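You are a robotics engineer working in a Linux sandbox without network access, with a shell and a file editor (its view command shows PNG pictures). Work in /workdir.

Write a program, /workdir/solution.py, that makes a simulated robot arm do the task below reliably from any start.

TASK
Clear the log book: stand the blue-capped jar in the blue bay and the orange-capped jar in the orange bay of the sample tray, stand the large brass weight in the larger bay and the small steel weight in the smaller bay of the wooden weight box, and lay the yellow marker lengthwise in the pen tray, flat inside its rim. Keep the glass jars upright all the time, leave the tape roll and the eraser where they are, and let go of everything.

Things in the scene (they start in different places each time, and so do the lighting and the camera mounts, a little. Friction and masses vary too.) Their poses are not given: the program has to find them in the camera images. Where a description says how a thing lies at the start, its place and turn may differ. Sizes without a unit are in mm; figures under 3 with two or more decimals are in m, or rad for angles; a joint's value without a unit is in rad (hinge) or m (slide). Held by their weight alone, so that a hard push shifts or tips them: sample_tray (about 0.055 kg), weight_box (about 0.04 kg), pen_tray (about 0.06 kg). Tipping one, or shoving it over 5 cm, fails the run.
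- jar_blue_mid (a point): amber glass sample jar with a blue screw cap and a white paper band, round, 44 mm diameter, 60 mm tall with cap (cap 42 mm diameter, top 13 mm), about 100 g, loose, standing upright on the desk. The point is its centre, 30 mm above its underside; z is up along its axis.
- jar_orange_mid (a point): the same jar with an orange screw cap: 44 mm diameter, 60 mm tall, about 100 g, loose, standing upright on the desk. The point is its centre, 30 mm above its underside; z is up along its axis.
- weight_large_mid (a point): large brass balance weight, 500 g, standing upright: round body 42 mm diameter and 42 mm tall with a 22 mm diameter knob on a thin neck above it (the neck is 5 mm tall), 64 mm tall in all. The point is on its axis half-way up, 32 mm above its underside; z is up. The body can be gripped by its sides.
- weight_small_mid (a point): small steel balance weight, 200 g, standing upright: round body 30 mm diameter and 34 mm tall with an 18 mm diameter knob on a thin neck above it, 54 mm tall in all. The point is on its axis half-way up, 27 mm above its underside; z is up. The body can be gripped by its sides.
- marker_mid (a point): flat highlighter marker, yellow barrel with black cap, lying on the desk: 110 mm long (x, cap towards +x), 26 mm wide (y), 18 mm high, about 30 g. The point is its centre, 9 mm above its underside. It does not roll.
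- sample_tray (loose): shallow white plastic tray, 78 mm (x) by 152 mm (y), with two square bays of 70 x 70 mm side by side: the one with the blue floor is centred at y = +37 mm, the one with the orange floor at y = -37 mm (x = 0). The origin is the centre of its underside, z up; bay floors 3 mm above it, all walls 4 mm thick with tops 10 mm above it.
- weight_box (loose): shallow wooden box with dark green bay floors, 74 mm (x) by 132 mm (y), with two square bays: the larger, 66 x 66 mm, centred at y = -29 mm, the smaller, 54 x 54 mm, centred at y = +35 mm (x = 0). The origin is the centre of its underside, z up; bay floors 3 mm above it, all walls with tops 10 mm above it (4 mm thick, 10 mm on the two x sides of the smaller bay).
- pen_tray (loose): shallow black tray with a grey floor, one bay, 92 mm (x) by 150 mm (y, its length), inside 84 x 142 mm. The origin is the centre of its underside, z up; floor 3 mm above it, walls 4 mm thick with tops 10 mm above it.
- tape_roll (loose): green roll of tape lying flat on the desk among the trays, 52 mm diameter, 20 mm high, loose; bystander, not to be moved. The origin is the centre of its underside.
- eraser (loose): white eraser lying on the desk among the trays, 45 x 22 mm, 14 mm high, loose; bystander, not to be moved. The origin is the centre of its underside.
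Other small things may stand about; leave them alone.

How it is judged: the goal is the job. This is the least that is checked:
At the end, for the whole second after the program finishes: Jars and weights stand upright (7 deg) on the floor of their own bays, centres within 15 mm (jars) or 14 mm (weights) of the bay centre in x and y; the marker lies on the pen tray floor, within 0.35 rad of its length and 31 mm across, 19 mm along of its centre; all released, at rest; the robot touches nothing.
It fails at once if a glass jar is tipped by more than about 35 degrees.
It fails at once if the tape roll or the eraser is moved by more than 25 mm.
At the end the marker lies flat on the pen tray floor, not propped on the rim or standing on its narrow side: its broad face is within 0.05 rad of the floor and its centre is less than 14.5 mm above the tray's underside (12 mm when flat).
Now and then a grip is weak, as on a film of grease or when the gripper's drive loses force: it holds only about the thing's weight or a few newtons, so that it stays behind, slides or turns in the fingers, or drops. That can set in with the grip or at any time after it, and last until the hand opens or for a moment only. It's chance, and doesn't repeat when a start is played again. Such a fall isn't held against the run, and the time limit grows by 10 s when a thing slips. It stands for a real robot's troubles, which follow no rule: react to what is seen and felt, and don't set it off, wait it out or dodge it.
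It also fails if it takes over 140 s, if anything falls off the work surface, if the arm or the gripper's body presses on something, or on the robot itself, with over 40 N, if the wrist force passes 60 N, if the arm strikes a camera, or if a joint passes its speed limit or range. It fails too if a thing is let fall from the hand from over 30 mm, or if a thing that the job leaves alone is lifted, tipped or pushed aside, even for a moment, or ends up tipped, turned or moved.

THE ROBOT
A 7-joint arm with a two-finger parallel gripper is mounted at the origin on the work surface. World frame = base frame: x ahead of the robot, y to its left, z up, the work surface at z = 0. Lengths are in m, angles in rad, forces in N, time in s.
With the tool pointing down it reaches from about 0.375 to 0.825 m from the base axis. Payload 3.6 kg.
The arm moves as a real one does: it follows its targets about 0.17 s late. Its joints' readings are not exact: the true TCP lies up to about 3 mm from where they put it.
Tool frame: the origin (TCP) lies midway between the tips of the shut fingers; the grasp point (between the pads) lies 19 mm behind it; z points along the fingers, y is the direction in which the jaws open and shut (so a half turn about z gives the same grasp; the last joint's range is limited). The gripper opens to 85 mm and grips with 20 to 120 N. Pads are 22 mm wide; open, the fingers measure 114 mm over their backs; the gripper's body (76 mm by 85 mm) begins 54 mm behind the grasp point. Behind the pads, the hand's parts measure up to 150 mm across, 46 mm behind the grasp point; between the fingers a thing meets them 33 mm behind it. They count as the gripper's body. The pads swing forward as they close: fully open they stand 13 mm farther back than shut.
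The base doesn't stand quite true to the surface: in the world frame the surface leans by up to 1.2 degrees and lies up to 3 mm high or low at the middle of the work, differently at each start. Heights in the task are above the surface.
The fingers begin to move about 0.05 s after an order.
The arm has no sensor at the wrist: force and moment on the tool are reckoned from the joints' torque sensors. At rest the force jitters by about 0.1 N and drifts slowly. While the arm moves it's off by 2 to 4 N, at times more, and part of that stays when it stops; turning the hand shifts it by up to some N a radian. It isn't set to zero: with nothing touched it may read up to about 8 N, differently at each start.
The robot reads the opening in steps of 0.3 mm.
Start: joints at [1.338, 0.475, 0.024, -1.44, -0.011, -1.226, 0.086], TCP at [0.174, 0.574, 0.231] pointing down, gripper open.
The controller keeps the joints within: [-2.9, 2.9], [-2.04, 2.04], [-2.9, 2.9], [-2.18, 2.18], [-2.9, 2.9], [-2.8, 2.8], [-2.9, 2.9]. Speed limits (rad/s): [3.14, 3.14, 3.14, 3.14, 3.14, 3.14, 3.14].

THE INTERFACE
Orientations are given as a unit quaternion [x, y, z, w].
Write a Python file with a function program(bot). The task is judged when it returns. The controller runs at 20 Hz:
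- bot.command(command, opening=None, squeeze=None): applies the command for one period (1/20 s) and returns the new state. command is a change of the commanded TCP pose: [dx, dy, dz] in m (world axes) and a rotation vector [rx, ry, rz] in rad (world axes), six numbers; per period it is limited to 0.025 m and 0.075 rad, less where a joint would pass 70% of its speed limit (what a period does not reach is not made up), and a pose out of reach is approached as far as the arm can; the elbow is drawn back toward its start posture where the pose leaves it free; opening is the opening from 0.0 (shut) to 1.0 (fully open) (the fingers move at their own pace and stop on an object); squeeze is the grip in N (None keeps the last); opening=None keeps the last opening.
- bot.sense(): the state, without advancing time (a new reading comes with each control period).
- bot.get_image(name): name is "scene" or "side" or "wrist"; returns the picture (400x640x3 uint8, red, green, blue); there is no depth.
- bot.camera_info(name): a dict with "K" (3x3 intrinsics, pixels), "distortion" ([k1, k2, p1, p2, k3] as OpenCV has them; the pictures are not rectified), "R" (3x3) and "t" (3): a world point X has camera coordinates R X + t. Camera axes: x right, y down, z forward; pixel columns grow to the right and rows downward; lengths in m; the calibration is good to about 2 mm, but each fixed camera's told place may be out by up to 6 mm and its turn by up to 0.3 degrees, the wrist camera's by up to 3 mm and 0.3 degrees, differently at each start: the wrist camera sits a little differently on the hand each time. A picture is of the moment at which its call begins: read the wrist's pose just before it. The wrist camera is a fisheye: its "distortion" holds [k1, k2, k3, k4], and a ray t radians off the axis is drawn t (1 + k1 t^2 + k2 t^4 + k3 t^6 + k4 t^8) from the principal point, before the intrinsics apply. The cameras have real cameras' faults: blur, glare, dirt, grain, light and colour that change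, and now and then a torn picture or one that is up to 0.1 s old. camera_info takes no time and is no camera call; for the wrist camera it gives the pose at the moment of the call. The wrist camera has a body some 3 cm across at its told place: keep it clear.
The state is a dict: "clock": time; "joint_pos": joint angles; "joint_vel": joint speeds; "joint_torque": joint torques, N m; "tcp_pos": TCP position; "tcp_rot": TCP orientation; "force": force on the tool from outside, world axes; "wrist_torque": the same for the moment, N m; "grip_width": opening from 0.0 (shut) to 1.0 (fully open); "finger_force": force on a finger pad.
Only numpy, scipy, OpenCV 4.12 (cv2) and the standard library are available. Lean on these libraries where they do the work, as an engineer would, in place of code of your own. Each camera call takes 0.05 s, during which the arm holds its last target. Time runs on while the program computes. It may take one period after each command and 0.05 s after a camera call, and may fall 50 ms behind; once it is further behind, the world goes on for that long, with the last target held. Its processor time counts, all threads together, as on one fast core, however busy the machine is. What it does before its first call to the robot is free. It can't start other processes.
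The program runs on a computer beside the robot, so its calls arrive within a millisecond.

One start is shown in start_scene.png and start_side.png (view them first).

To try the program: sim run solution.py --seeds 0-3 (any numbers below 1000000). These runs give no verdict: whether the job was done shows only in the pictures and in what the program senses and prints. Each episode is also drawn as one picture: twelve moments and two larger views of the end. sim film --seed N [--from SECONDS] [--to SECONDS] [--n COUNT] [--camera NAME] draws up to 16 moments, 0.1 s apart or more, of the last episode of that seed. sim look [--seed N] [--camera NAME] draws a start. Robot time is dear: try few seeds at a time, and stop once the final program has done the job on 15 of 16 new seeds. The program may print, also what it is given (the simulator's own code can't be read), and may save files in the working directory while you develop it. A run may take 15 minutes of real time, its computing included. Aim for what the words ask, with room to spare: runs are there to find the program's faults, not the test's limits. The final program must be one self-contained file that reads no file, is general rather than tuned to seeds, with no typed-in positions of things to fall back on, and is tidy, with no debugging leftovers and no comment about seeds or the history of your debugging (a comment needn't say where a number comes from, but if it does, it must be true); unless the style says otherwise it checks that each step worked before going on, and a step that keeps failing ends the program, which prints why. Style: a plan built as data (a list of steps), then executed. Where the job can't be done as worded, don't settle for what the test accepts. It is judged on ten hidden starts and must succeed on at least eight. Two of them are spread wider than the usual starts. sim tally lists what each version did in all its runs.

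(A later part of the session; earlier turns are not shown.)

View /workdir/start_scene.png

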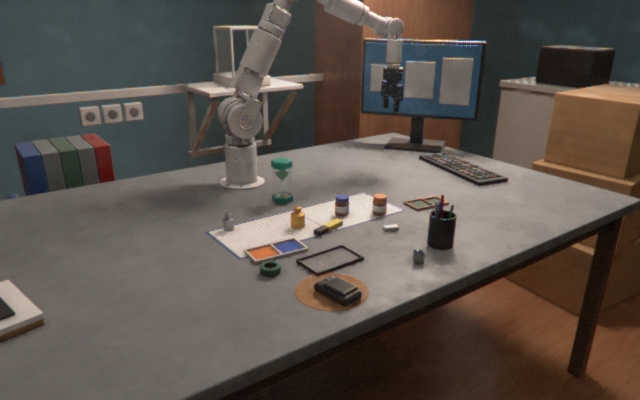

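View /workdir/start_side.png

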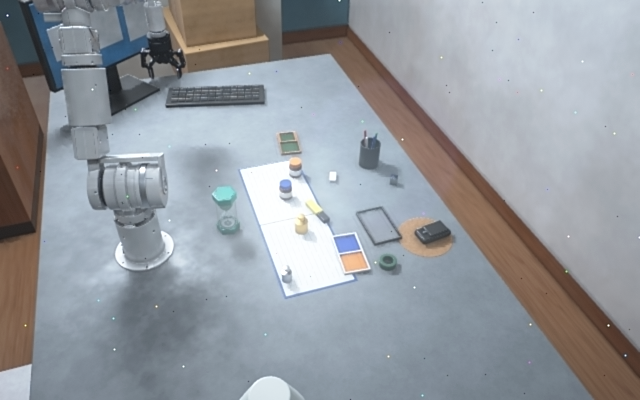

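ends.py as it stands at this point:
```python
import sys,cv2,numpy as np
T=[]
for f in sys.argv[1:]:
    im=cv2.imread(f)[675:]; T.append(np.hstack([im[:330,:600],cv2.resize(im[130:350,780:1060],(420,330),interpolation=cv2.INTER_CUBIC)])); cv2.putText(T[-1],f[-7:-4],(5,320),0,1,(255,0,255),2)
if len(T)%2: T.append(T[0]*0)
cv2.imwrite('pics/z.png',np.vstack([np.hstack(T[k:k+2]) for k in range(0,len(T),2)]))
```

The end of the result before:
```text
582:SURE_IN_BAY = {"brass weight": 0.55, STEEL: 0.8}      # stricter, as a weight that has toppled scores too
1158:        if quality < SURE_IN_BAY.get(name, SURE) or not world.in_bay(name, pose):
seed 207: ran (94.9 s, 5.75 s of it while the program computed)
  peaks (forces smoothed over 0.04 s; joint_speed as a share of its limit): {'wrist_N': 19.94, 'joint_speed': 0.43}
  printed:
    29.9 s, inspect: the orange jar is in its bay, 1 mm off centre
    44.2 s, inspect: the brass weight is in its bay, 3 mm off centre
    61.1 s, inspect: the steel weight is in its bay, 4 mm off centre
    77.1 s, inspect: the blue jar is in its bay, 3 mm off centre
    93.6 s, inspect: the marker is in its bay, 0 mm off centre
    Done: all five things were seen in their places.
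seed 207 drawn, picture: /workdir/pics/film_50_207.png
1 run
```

```bash
cd /workdir && sim run solution.py --seeds 300-307
```

```text
seed 300: ran (97.48 s, 6.23 s of it while the program computed)
  peaks (forces smoothed over 0.04 s; joint_speed as a share of its limit): {'wrist_N': 14.89, 'joint_speed': 0.45}
  printed:
    24.0 s, grasp: the grip on the blue jar is weak
    33.2 s, inspect: the blue jar is in its bay, 2 mm off centre
    47.9 s, inspect: the brass weight is in its bay, 1 mm off centre
    64.0 s, inspect: the steel weight is in its bay, 3 mm off centre
    80.4 s, inspect: the orange jar is in its bay, 1 mm off centre
    96.2 s, inspect: the marker is in its bay, 4 mm off centre
    Done: all five things were seen in their places.
seed 301: ran (104.47 s, 6.38 s of it while the program computed)
  peaks (forces smoothed over 0.04 s; joint_speed as a share of its limit): {'wrist_N': 17.34, 'joint_speed': 0.47}
  printed:
    30.8 s, inspect: the steel weight is in its bay, 1 mm off centre
    46.3 s, inspect: the brass weight is in its bay, 2 mm off centre
    60.7 s, inspect: the orange jar is in its bay, 2 mm off centre
    69.4 s, carry: the grip on the blue jar gave way
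    86.2 s, inspect: the blue jar is in its bay, 3 mm off centre
    103.2 s, inspect: the marker is in its bay, 3 mm off centre
    Done: all five things were seen in their places.
seed 302: ran (114.78 s, 7.08 s of it while the program computed)
  peaks (forces smoothed over 0.04 s; joint_speed as a share of its limit): {'wrist_N': 23.02, 'joint_speed': 0.34}
  printed:
    31.7 s, inspect: the blue jar is in its bay, 1 mm off centre
    47.3 s, inspect: the steel weight is in its bay, 5 mm off centre
    63.6 s, inspect: the orange jar is in its bay, 0 mm off centre
    79.8 s, inspect: the brass weight is in its bay, 2 mm off centre
    86.6 s, carry: the grip on the marker gave way
    95.3 s, carry: the grip on the marker gave way
    113.5 s, inspect: the marker is in its bay, 5 mm off centre
    Done: all five things were seen in their places.
seed 303: ran (91.52 s, 6.02 s of it while the program computed)
  peaks (forces smoothed over 0.04 s; joint_speed as a share of its limit): {'wrist_N': 16.77, 'joint_speed': 0.49}
  printed:
    30.9 s, inspect: the steel weight is in its bay, 1 mm off centre
    44.6 s, inspect: the brass weight is in its bay, 1 mm off centre
    58.6 s, inspect: the blue jar is in its bay, 1 mm off centre
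    74.6 s, inspect: the orange jar is in its bay, 2 mm off centre
    90.2 s, inspect: the marker is in its bay, 5 mm off centre
    Done: all five things were seen in their places.
seed 304: ran (111.19 s, 6.89 s of it while the program computed)
  peaks (forces smoothed over 0.04 s; joint_speed as a share of its limit): {'wrist_N': 25.61, 'joint_speed': 0.4}
  printed:
    30.1 s, inspect: the orange jar is in its bay, 2 mm off centre
    45.0 s, inspect: the steel weight is in its bay, 0 mm off centre
    58.8 s, inspect: the brass weight is in its bay, 1 mm off centre
    74.5 s, inspect: the blue jar is in its bay, 1 mm off centre
    82.2 s, carry: the grip on the marker gave way
    93.2 s, carry: the grip on the marker gave way
    109.9 s, inspect: the marker is in its bay, 1 mm off centre
    Done: all five things were seen in their places.
seed 305: ran (97.04 s, 5.64 s of it while the program computed)
  peaks (forces smoothed over 0.04 s; joint_speed as a share of its limit): {'wrist_N': 22.85, 'joint_speed': 0.4}
  printed:
    30.2 s, inspect: the blue jar is in its bay, 2 mm off centre
    47.4 s, inspect: the orange jar is in its bay, 2 mm off centre
    61.8 s, inspect: the brass weight is in its bay, 3 mm off centre
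    79.8 s, inspect: the steel weight is in its bay, 3 mm off centre
    95.7 s, inspect: the marker is in its bay, 2 mm off centre
    Done: all five things were seen in their places.
seed 306: ran (102.14 s, 6.29 s of it while the program computed)
  peaks (forces smoothed over 0.04 s; joint_speed as a share of its limit): {'wrist_N': 17.98, 'joint_speed': 0.53}
  printed:
    30.2 s, inspect: the brass weight is in its bay, 2 mm off centre
    44.4 s, inspect: the orange jar is in its bay, 4 mm off centre
    61.5 s, inspect: the steel weight is in its bay, 2 mm off centre
    68.6 s, carry: the grip on the blue jar gave way
    85.8 s, inspect: the blue jar is in its bay, 4 mm off centre
    100.8 s, inspect: the marker is in its bay, 2 mm off centre
    Done: all five things were seen in their places.
seed 307: ran (101.17 s, 6.62 s of it while the program computed)
  peaks (forces smoothed over 0.04 s; joint_speed as a share of its limit): {'wrist_N': 28.0, 'joint_speed': 0.34}
  printed:
    30.6 s, inspect: the blue jar is in its bay, 2 mm off centre
    37.1 s, carry: the grip on the orange jar gave way
    53.2 s, inspect: the orange jar is in its bay, 2 mm off centre
    67.7 s, inspect: the brass weight is in its bay, 3 mm off centre
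    83.7 s, inspect: the steel weight is in its bay, 3 mm off centre
    90.3 s, grasp: the grip on the marker is weak
    99.9 s, inspect: the marker is in its bay, 1 mm off centre
    Done: all five things were seen in their places.
seed 300 drawn, picture: /workdir/pics/film_58_300.png
seed 301 drawn, picture: /workdir/pics/film_58_301.png
seed 302 drawn, picture: /workdir/pics/film_58_302.png
seed 303 drawn, picture: /workdir/pics/film_58_303.png
seed 304 drawn, picture: /workdir/pics/film_58_304.png
seed 305 drawn, picture: /workdir/pics/film_58_305.png
seed 306 drawn, picture: /workdir/pics/film_58_306.png
seed 307 drawn, picture: /workdir/pics/film_58_307.png
8 run
```

```bash
cd /workdir && python3 ends.py pics/film_58_30?.png && cp pics/z.png pics/endsA.png; sim run solution.py --seeds 308-315
```

View /workdir/pics/endsA.png

```text
seed 308: ran (92.39 s, 5.89 s of it while the program computed)
  peaks (forces smoothed over 0.04 s; joint_speed as a share of its limit): {'wrist_N': 23.31, 'joint_speed': 0.32}
  printed:
    30.7 s, inspect: the blue jar is in its bay, 2 mm off centre
    46.1 s, inspect: the steel weight is in its bay, 2 mm off centre
    61.3 s, inspect: the orange jar is in its bay, 2 mm off centre
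    76.7 s, inspect: the brass weight is in its bay, 3 mm off centre
    91.1 s, inspect: the marker is in its bay, 3 mm off centre
    Done: all five things were seen in their places.
seed 309: ran (105.17 s, 6.22 s of it while the program computed)
  peaks (forces smoothed over 0.04 s; joint_speed as a share of its limit): {'wrist_N': 15.71, 'joint_speed': 0.43}
  printed:
    31.6 s, inspect: the blue jar is in its bay, 2 mm off centre
    45.7 s, inspect: the brass weight is in its bay, 2 mm off centre
    52.1 s, grasp: the grip on the orange jar is weak
    53.5 s, grasp: the grip on the orange jar is weak
    54.8 s, grasp: the grip on the orange jar is weak
    55.2 s, grasp: the grip on the orange jar stays weak
    71.8 s, inspect: the orange jar is in its bay, 2 mm off centre
    88.2 s, inspect: the steel weight is in its bay, 4 mm off centre
    103.9 s, inspect: the marker is in its bay, 1 mm off centre
    Done: all five things were seen in their places.
seed 310: ran (95.12 s, 6.08 s of it while the program computed)
  peaks (forces smoothed over 0.04 s; joint_speed as a share of its limit): {'wrist_N': 23.92, 'joint_speed': 0.52}
  printed:
    30.3 s, inspect: the brass weight is in its bay, 3 mm off centre
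    45.2 s, inspect: the orange jar is in its bay, 3 mm off centre
    52.3 s, grasp: the grip on the blue jar is weak
    62.3 s, inspect: the blue jar is in its bay, 4 mm off centre
    79.5 s, inspect: the steel weight is in its bay, 2 mm off centre
    93.8 s, inspect: the marker is in its bay, 2 mm off centre
    Done: all five things were seen in their places.
seed 311: ran (96.73 s, 5.83 s of it while the program computed)
  peaks (forces smoothed over 0.04 s; joint_speed as a share of its limit): {'wrist_N': 20.07, 'joint_speed': 0.44}
  printed:
    31.4 s, inspect: the orange jar is in its bay, 1 mm off centre
    38.0 s, grasp: the grip on the blue jar is weak
    47.5 s, inspect: the blue jar is in its bay, 2 mm off centre
    64.0 s, inspect: the steel weight is in its bay, 3 mm off centre
    80.4 s, inspect: the brass weight is in its bay, 5 mm off centre
    95.4 s, inspect: the marker is in its bay, 5 mm off centre
    Done: all five things were seen in their places.
seed 312: ran (110.09 s, 5.94 s of it while the program computed)
  peaks (forces smoothed over 0.04 s; joint_speed as a share of its limit): {'wrist_N': 19.49, 'joint_speed': 0.35}
  printed:
    31.0 s, inspect: the brass weight is in its bay, 5 mm off centre
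    37.1 s, grasp: the grip on the orange jar is weak
    46.2 s, inspect: the orange jar is in its bay, 2 mm off centre
    54.3 s, carry: the grip on the blue jar gave way
    74.0 s, inspect: the blue jar is in its bay, 2 mm off centre
    93.3 s, inspect: the steel weight is in its bay, 5 mm off centre
    108.8 s, inspect: the marker is in its bay, 4 mm off centre
    Done: all five things were seen in their places.
seed 313: ran (96.87 s, 5.28 s of it while the program computed)
  peaks (forces smoothed over 0.04 s; joint_speed as a share of its limit): {'wrist_N': 14.94, 'joint_speed': 0.43}
  printed:
    30.6 s, inspect: the orange jar is in its bay, 2 mm off centre
    38.2 s, grasp: the grip on the steel weight is weak
    47.4 s, inspect: the steel weight is in its bay, 2 mm off centre
    63.5 s, inspect: the brass weight is in its bay, 2 mm off centre
    70.5 s, grasp: the grip on the blue jar is weak
    80.4 s, inspect: the blue jar is in its bay, 2 mm off centre
    95.6 s, inspect: the marker is in its bay, 0 mm off centre
    Done: all five things were seen in their places.
seed 314: ran (90.75 s, 6.3 s of it while the program computed)
  peaks (forces smoothed over 0.04 s; joint_speed as a share of its limit): {'wrist_N': 11.75, 'joint_speed': 0.44}
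  printed:
    45.9 s, inspect: the orange jar is in its bay, 1 mm off centre
    60.5 s, inspect: the blue jar is in its bay, 3 mm off centre
    65.2 s, sight: the steel weight is not seen upright where it should be
    Stopped: the steel weight is at none of the places that looked like it
seed 315: ran (96.99 s, 5.99 s of it while the program computed)
  peaks (forces smoothed over 0.04 s; joint_speed as a share of its limit): {'wrist_N': 12.05, 'joint_speed': 0.37}
  printed:
    31.4 s, inspect: the blue jar is in its bay, 1 mm off centre
    46.0 s, inspect: the brass weight is in its bay, 2 mm off centre
    61.2 s, inspect: the orange jar is in its bay, 3 mm off centre
    78.6 s, inspect: the steel weight is in its bay, 2 mm off centre
    95.7 s, inspect: the marker is in its bay, 3 mm off centre
    Done: all five things were seen in their places.
seed 308 drawn, picture: /workdir/pics/film_66_308.png
seed 309 drawn, picture: /workdir/pics/film_66_309.png
seed 310 drawn, picture: /workdir/pics/film_66_310.png
seed 311 drawn, picture: /workdir/pics/film_66_311.png
seed 312 drawn, picture: /workdir/pics/film_66_312.png
seed 313 drawn, picture: /workdir/pics/film_66_313.png
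seed 314 drawn, picture: /workdir/pics/film_66_314.png
seed 315 drawn, picture: /workdir/pics/film_66_315.png
8 run
```

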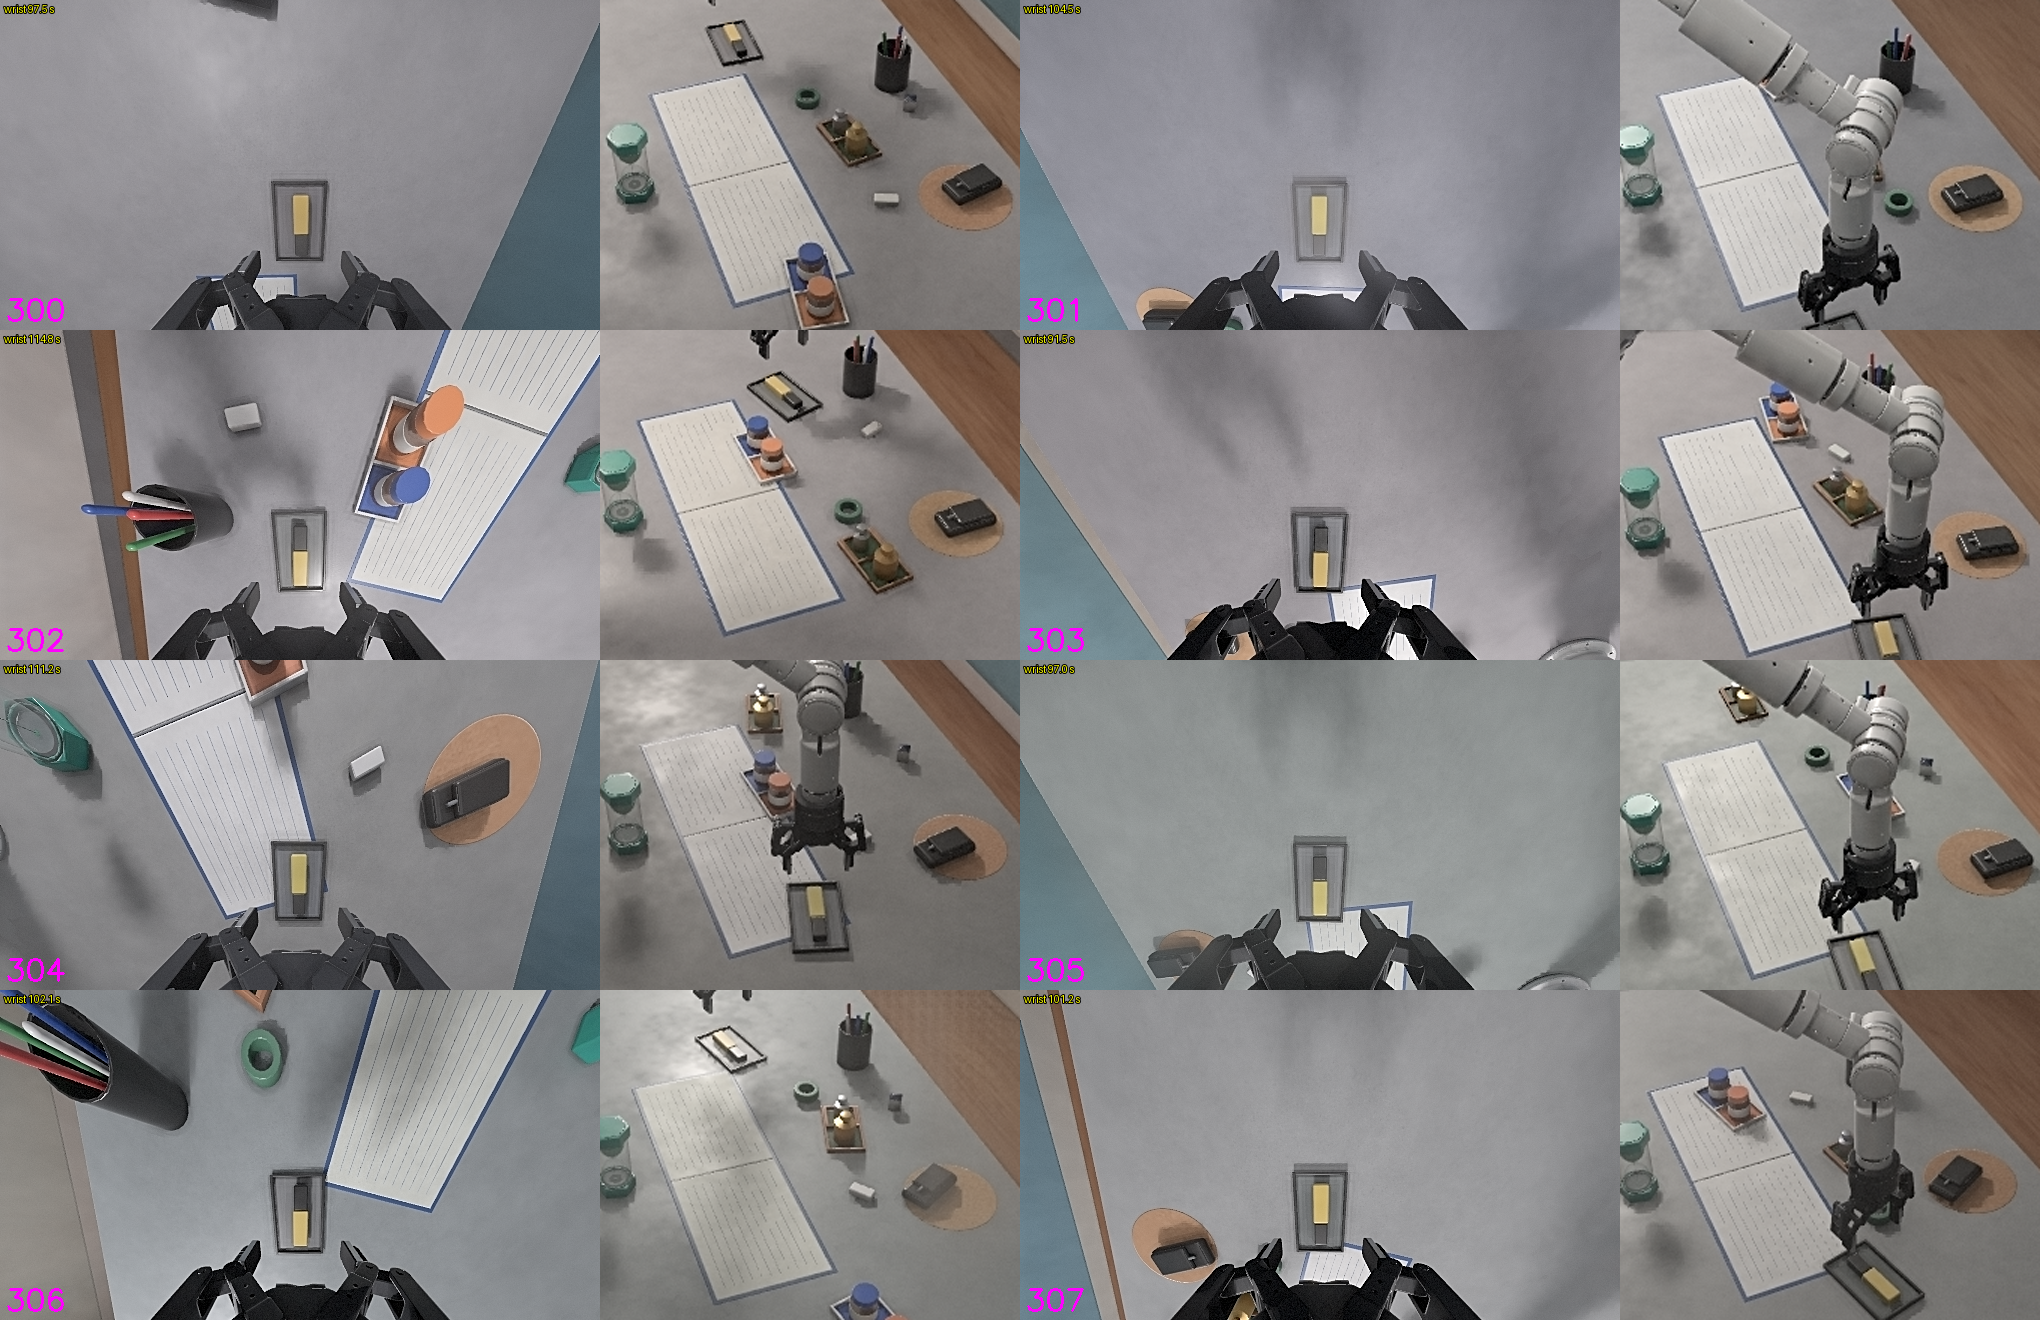

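```bash
cd /workdir && python3 ends.py pics/film_66_3*.png; sim tally
```

View /workdir/pics/z.png

View /workdir/pics/film_66_314.png

```text
versions 1-3: 9 runs
version 4, dev.py: 4 runs, on seeds 0-3; peak wrist force 21 N, highest fall 0 mm, largest shift of a thing to be left alone 0 mm
version 5, dev.py: 6 runs, on seeds 0,2,4-7; peak wrist force 30 N, highest fall 1 mm, largest shift of a thing to be left alone 0 mm
version 6, dev.py: 4 runs, on seeds 7-10; peak wrist force 26 N, highest fall 14 mm, largest shift of a thing to be left alone 0 mm
version 7, dev.py: 4 runs, on seeds 9-12; peak wrist force 25 N, highest fall 17 mm, largest shift of a thing to be left alone 0 mm
version 8, dev.py: 2 runs, on seeds 3,11; peak wrist force 31 N, highest fall 2 mm, largest shift of a thing to be left alone 0 mm
version 9, dev.py: 3 runs, on seeds 3,6,11; peak wrist force 30 N, highest fall 17 mm, largest shift of a thing to be left alone 0 mm
version 10, dev.py: 2 runs, on seeds 3,11; peak wrist force 41 N, highest fall 11 mm, largest shift of a thing to be left alone 0 mm
version 11, solution.py: 4 runs, on seeds 100-103; peak wrist force 27 N, highest fall 0 mm, largest shift of a thing to be left alone 0 mm
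version 12, dev.py: 2 runs, on seeds 100,102; peak wrist force 27 N, highest fall 0 mm, largest shift of a thing to be left alone 0 mm
version 13, solution.py: 8 runs, on seeds 200-207; peak wrist force 27 N, highest fall 0 mm, largest shift of a thing to be left alone 0 mm
version 14, dev.py: 1 runs, on seeds 207; peak wrist force 25 N, highest fall 0 mm, largest shift of a thing to be left alone 0 mm
version 15, solution.py as it stands: 17 runs, on seeds 207,300-315; peak wrist force 28 N, highest fall 0 mm, largest shift of a thing to be left alone 0 mm
```

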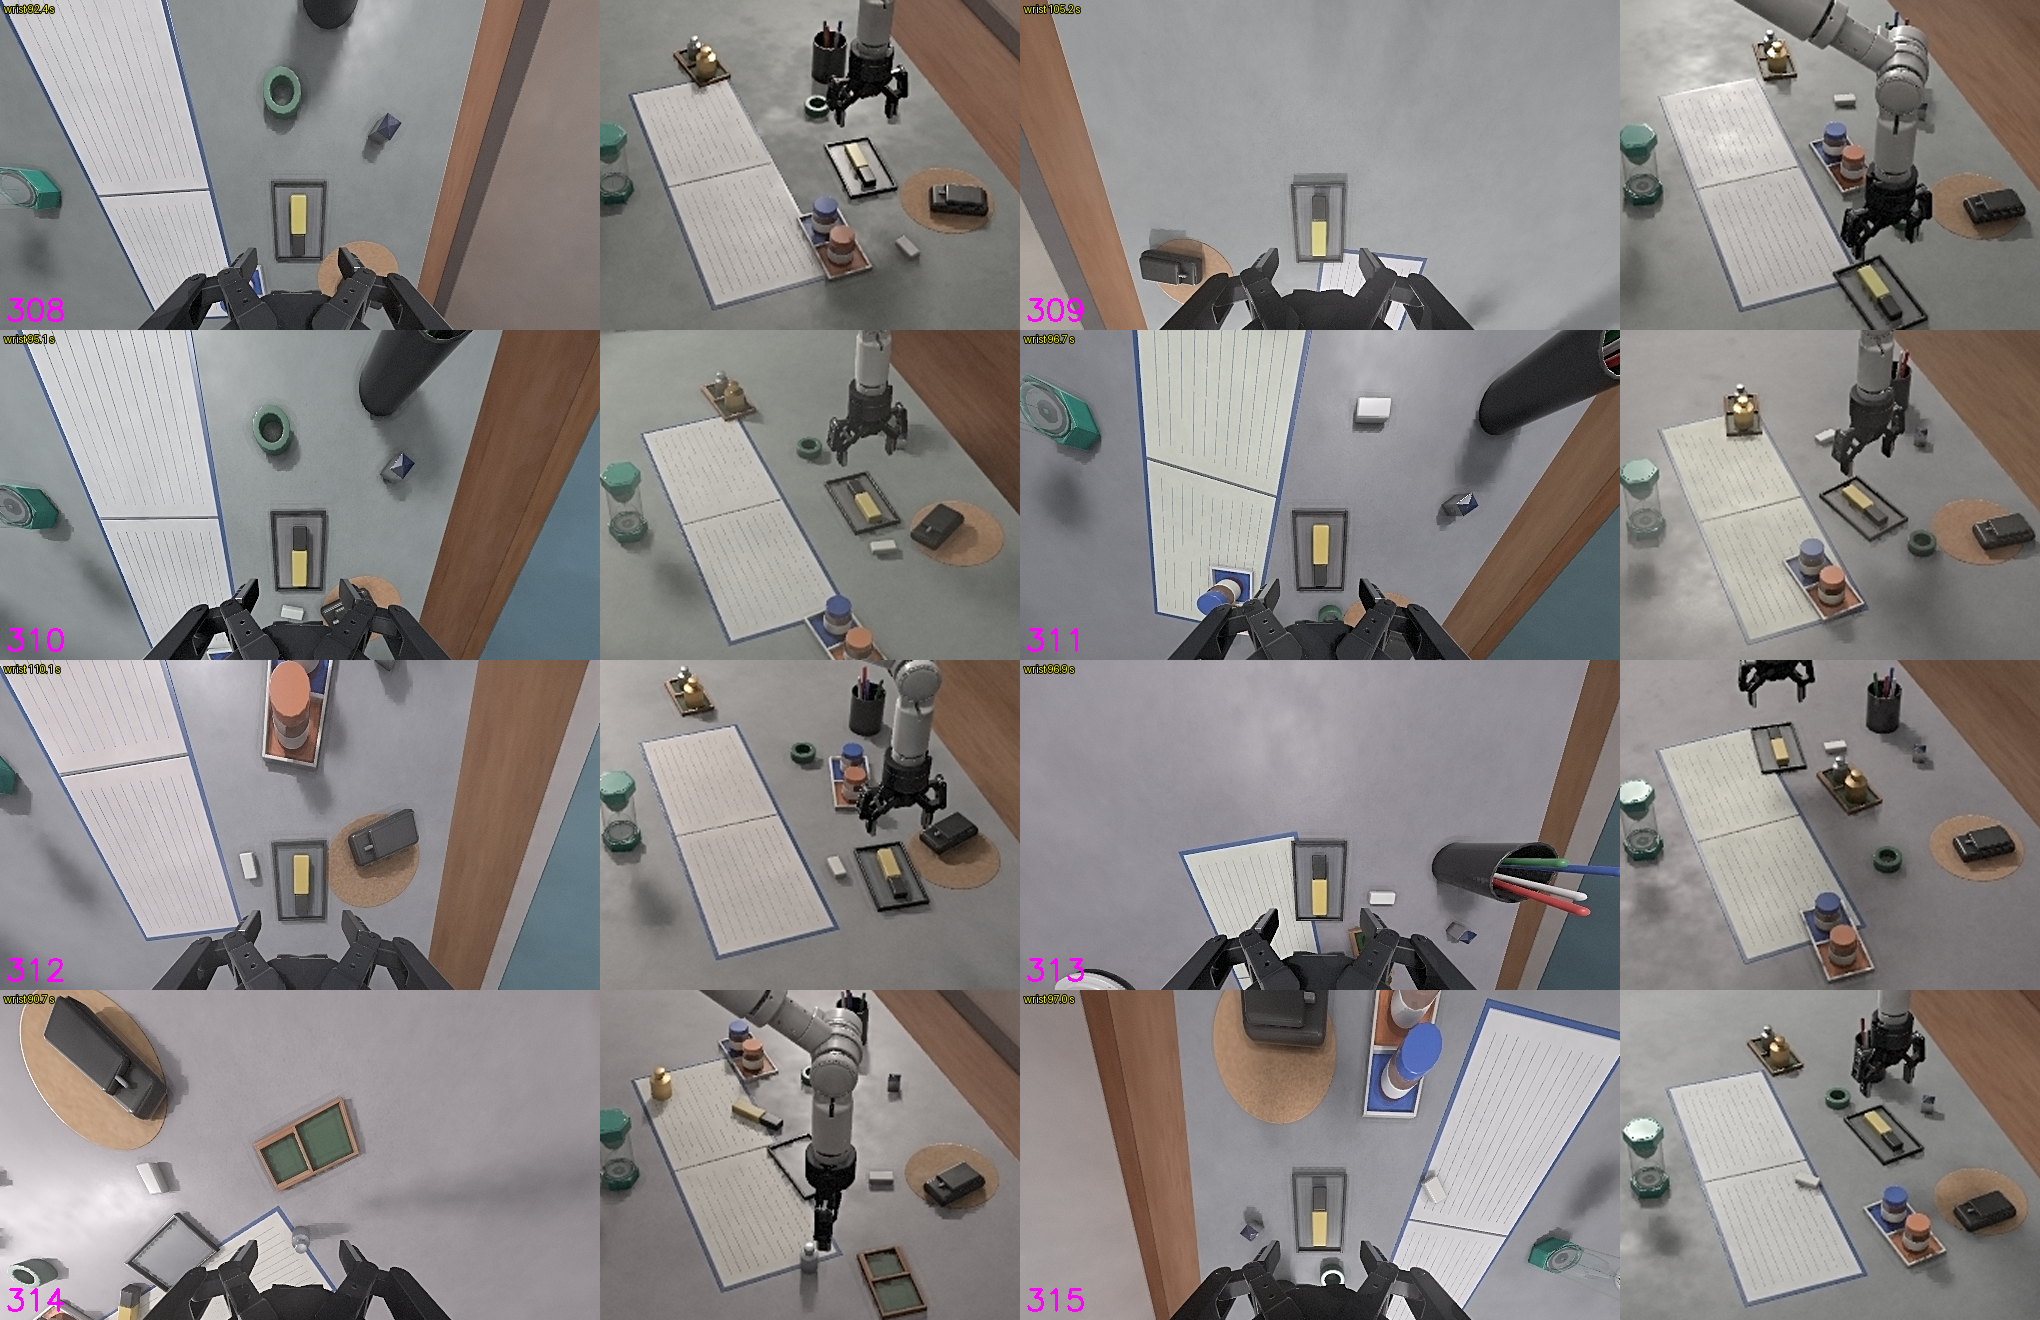

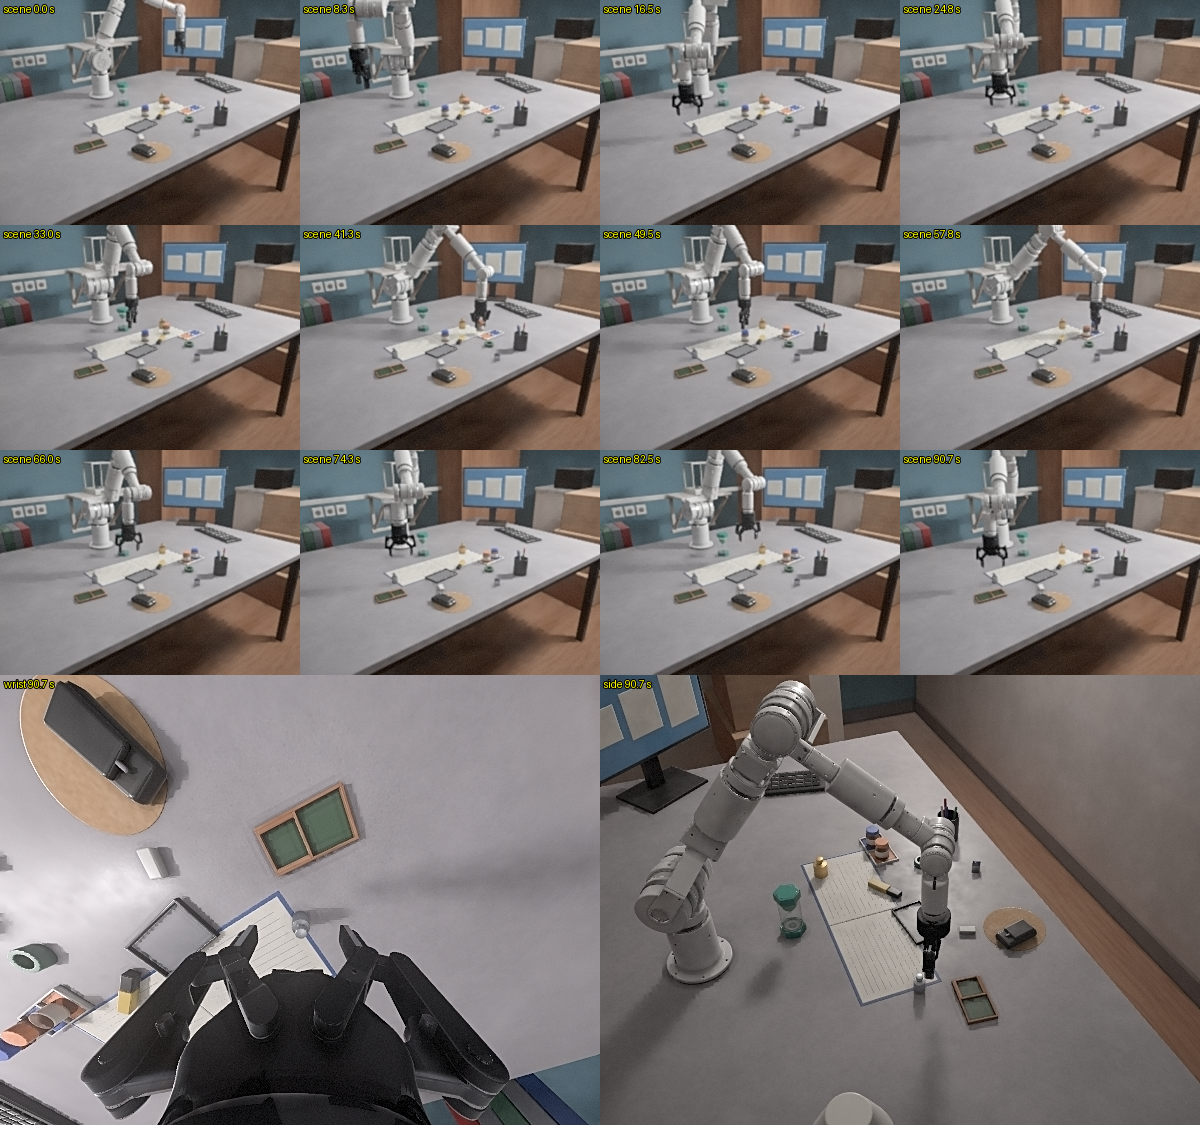

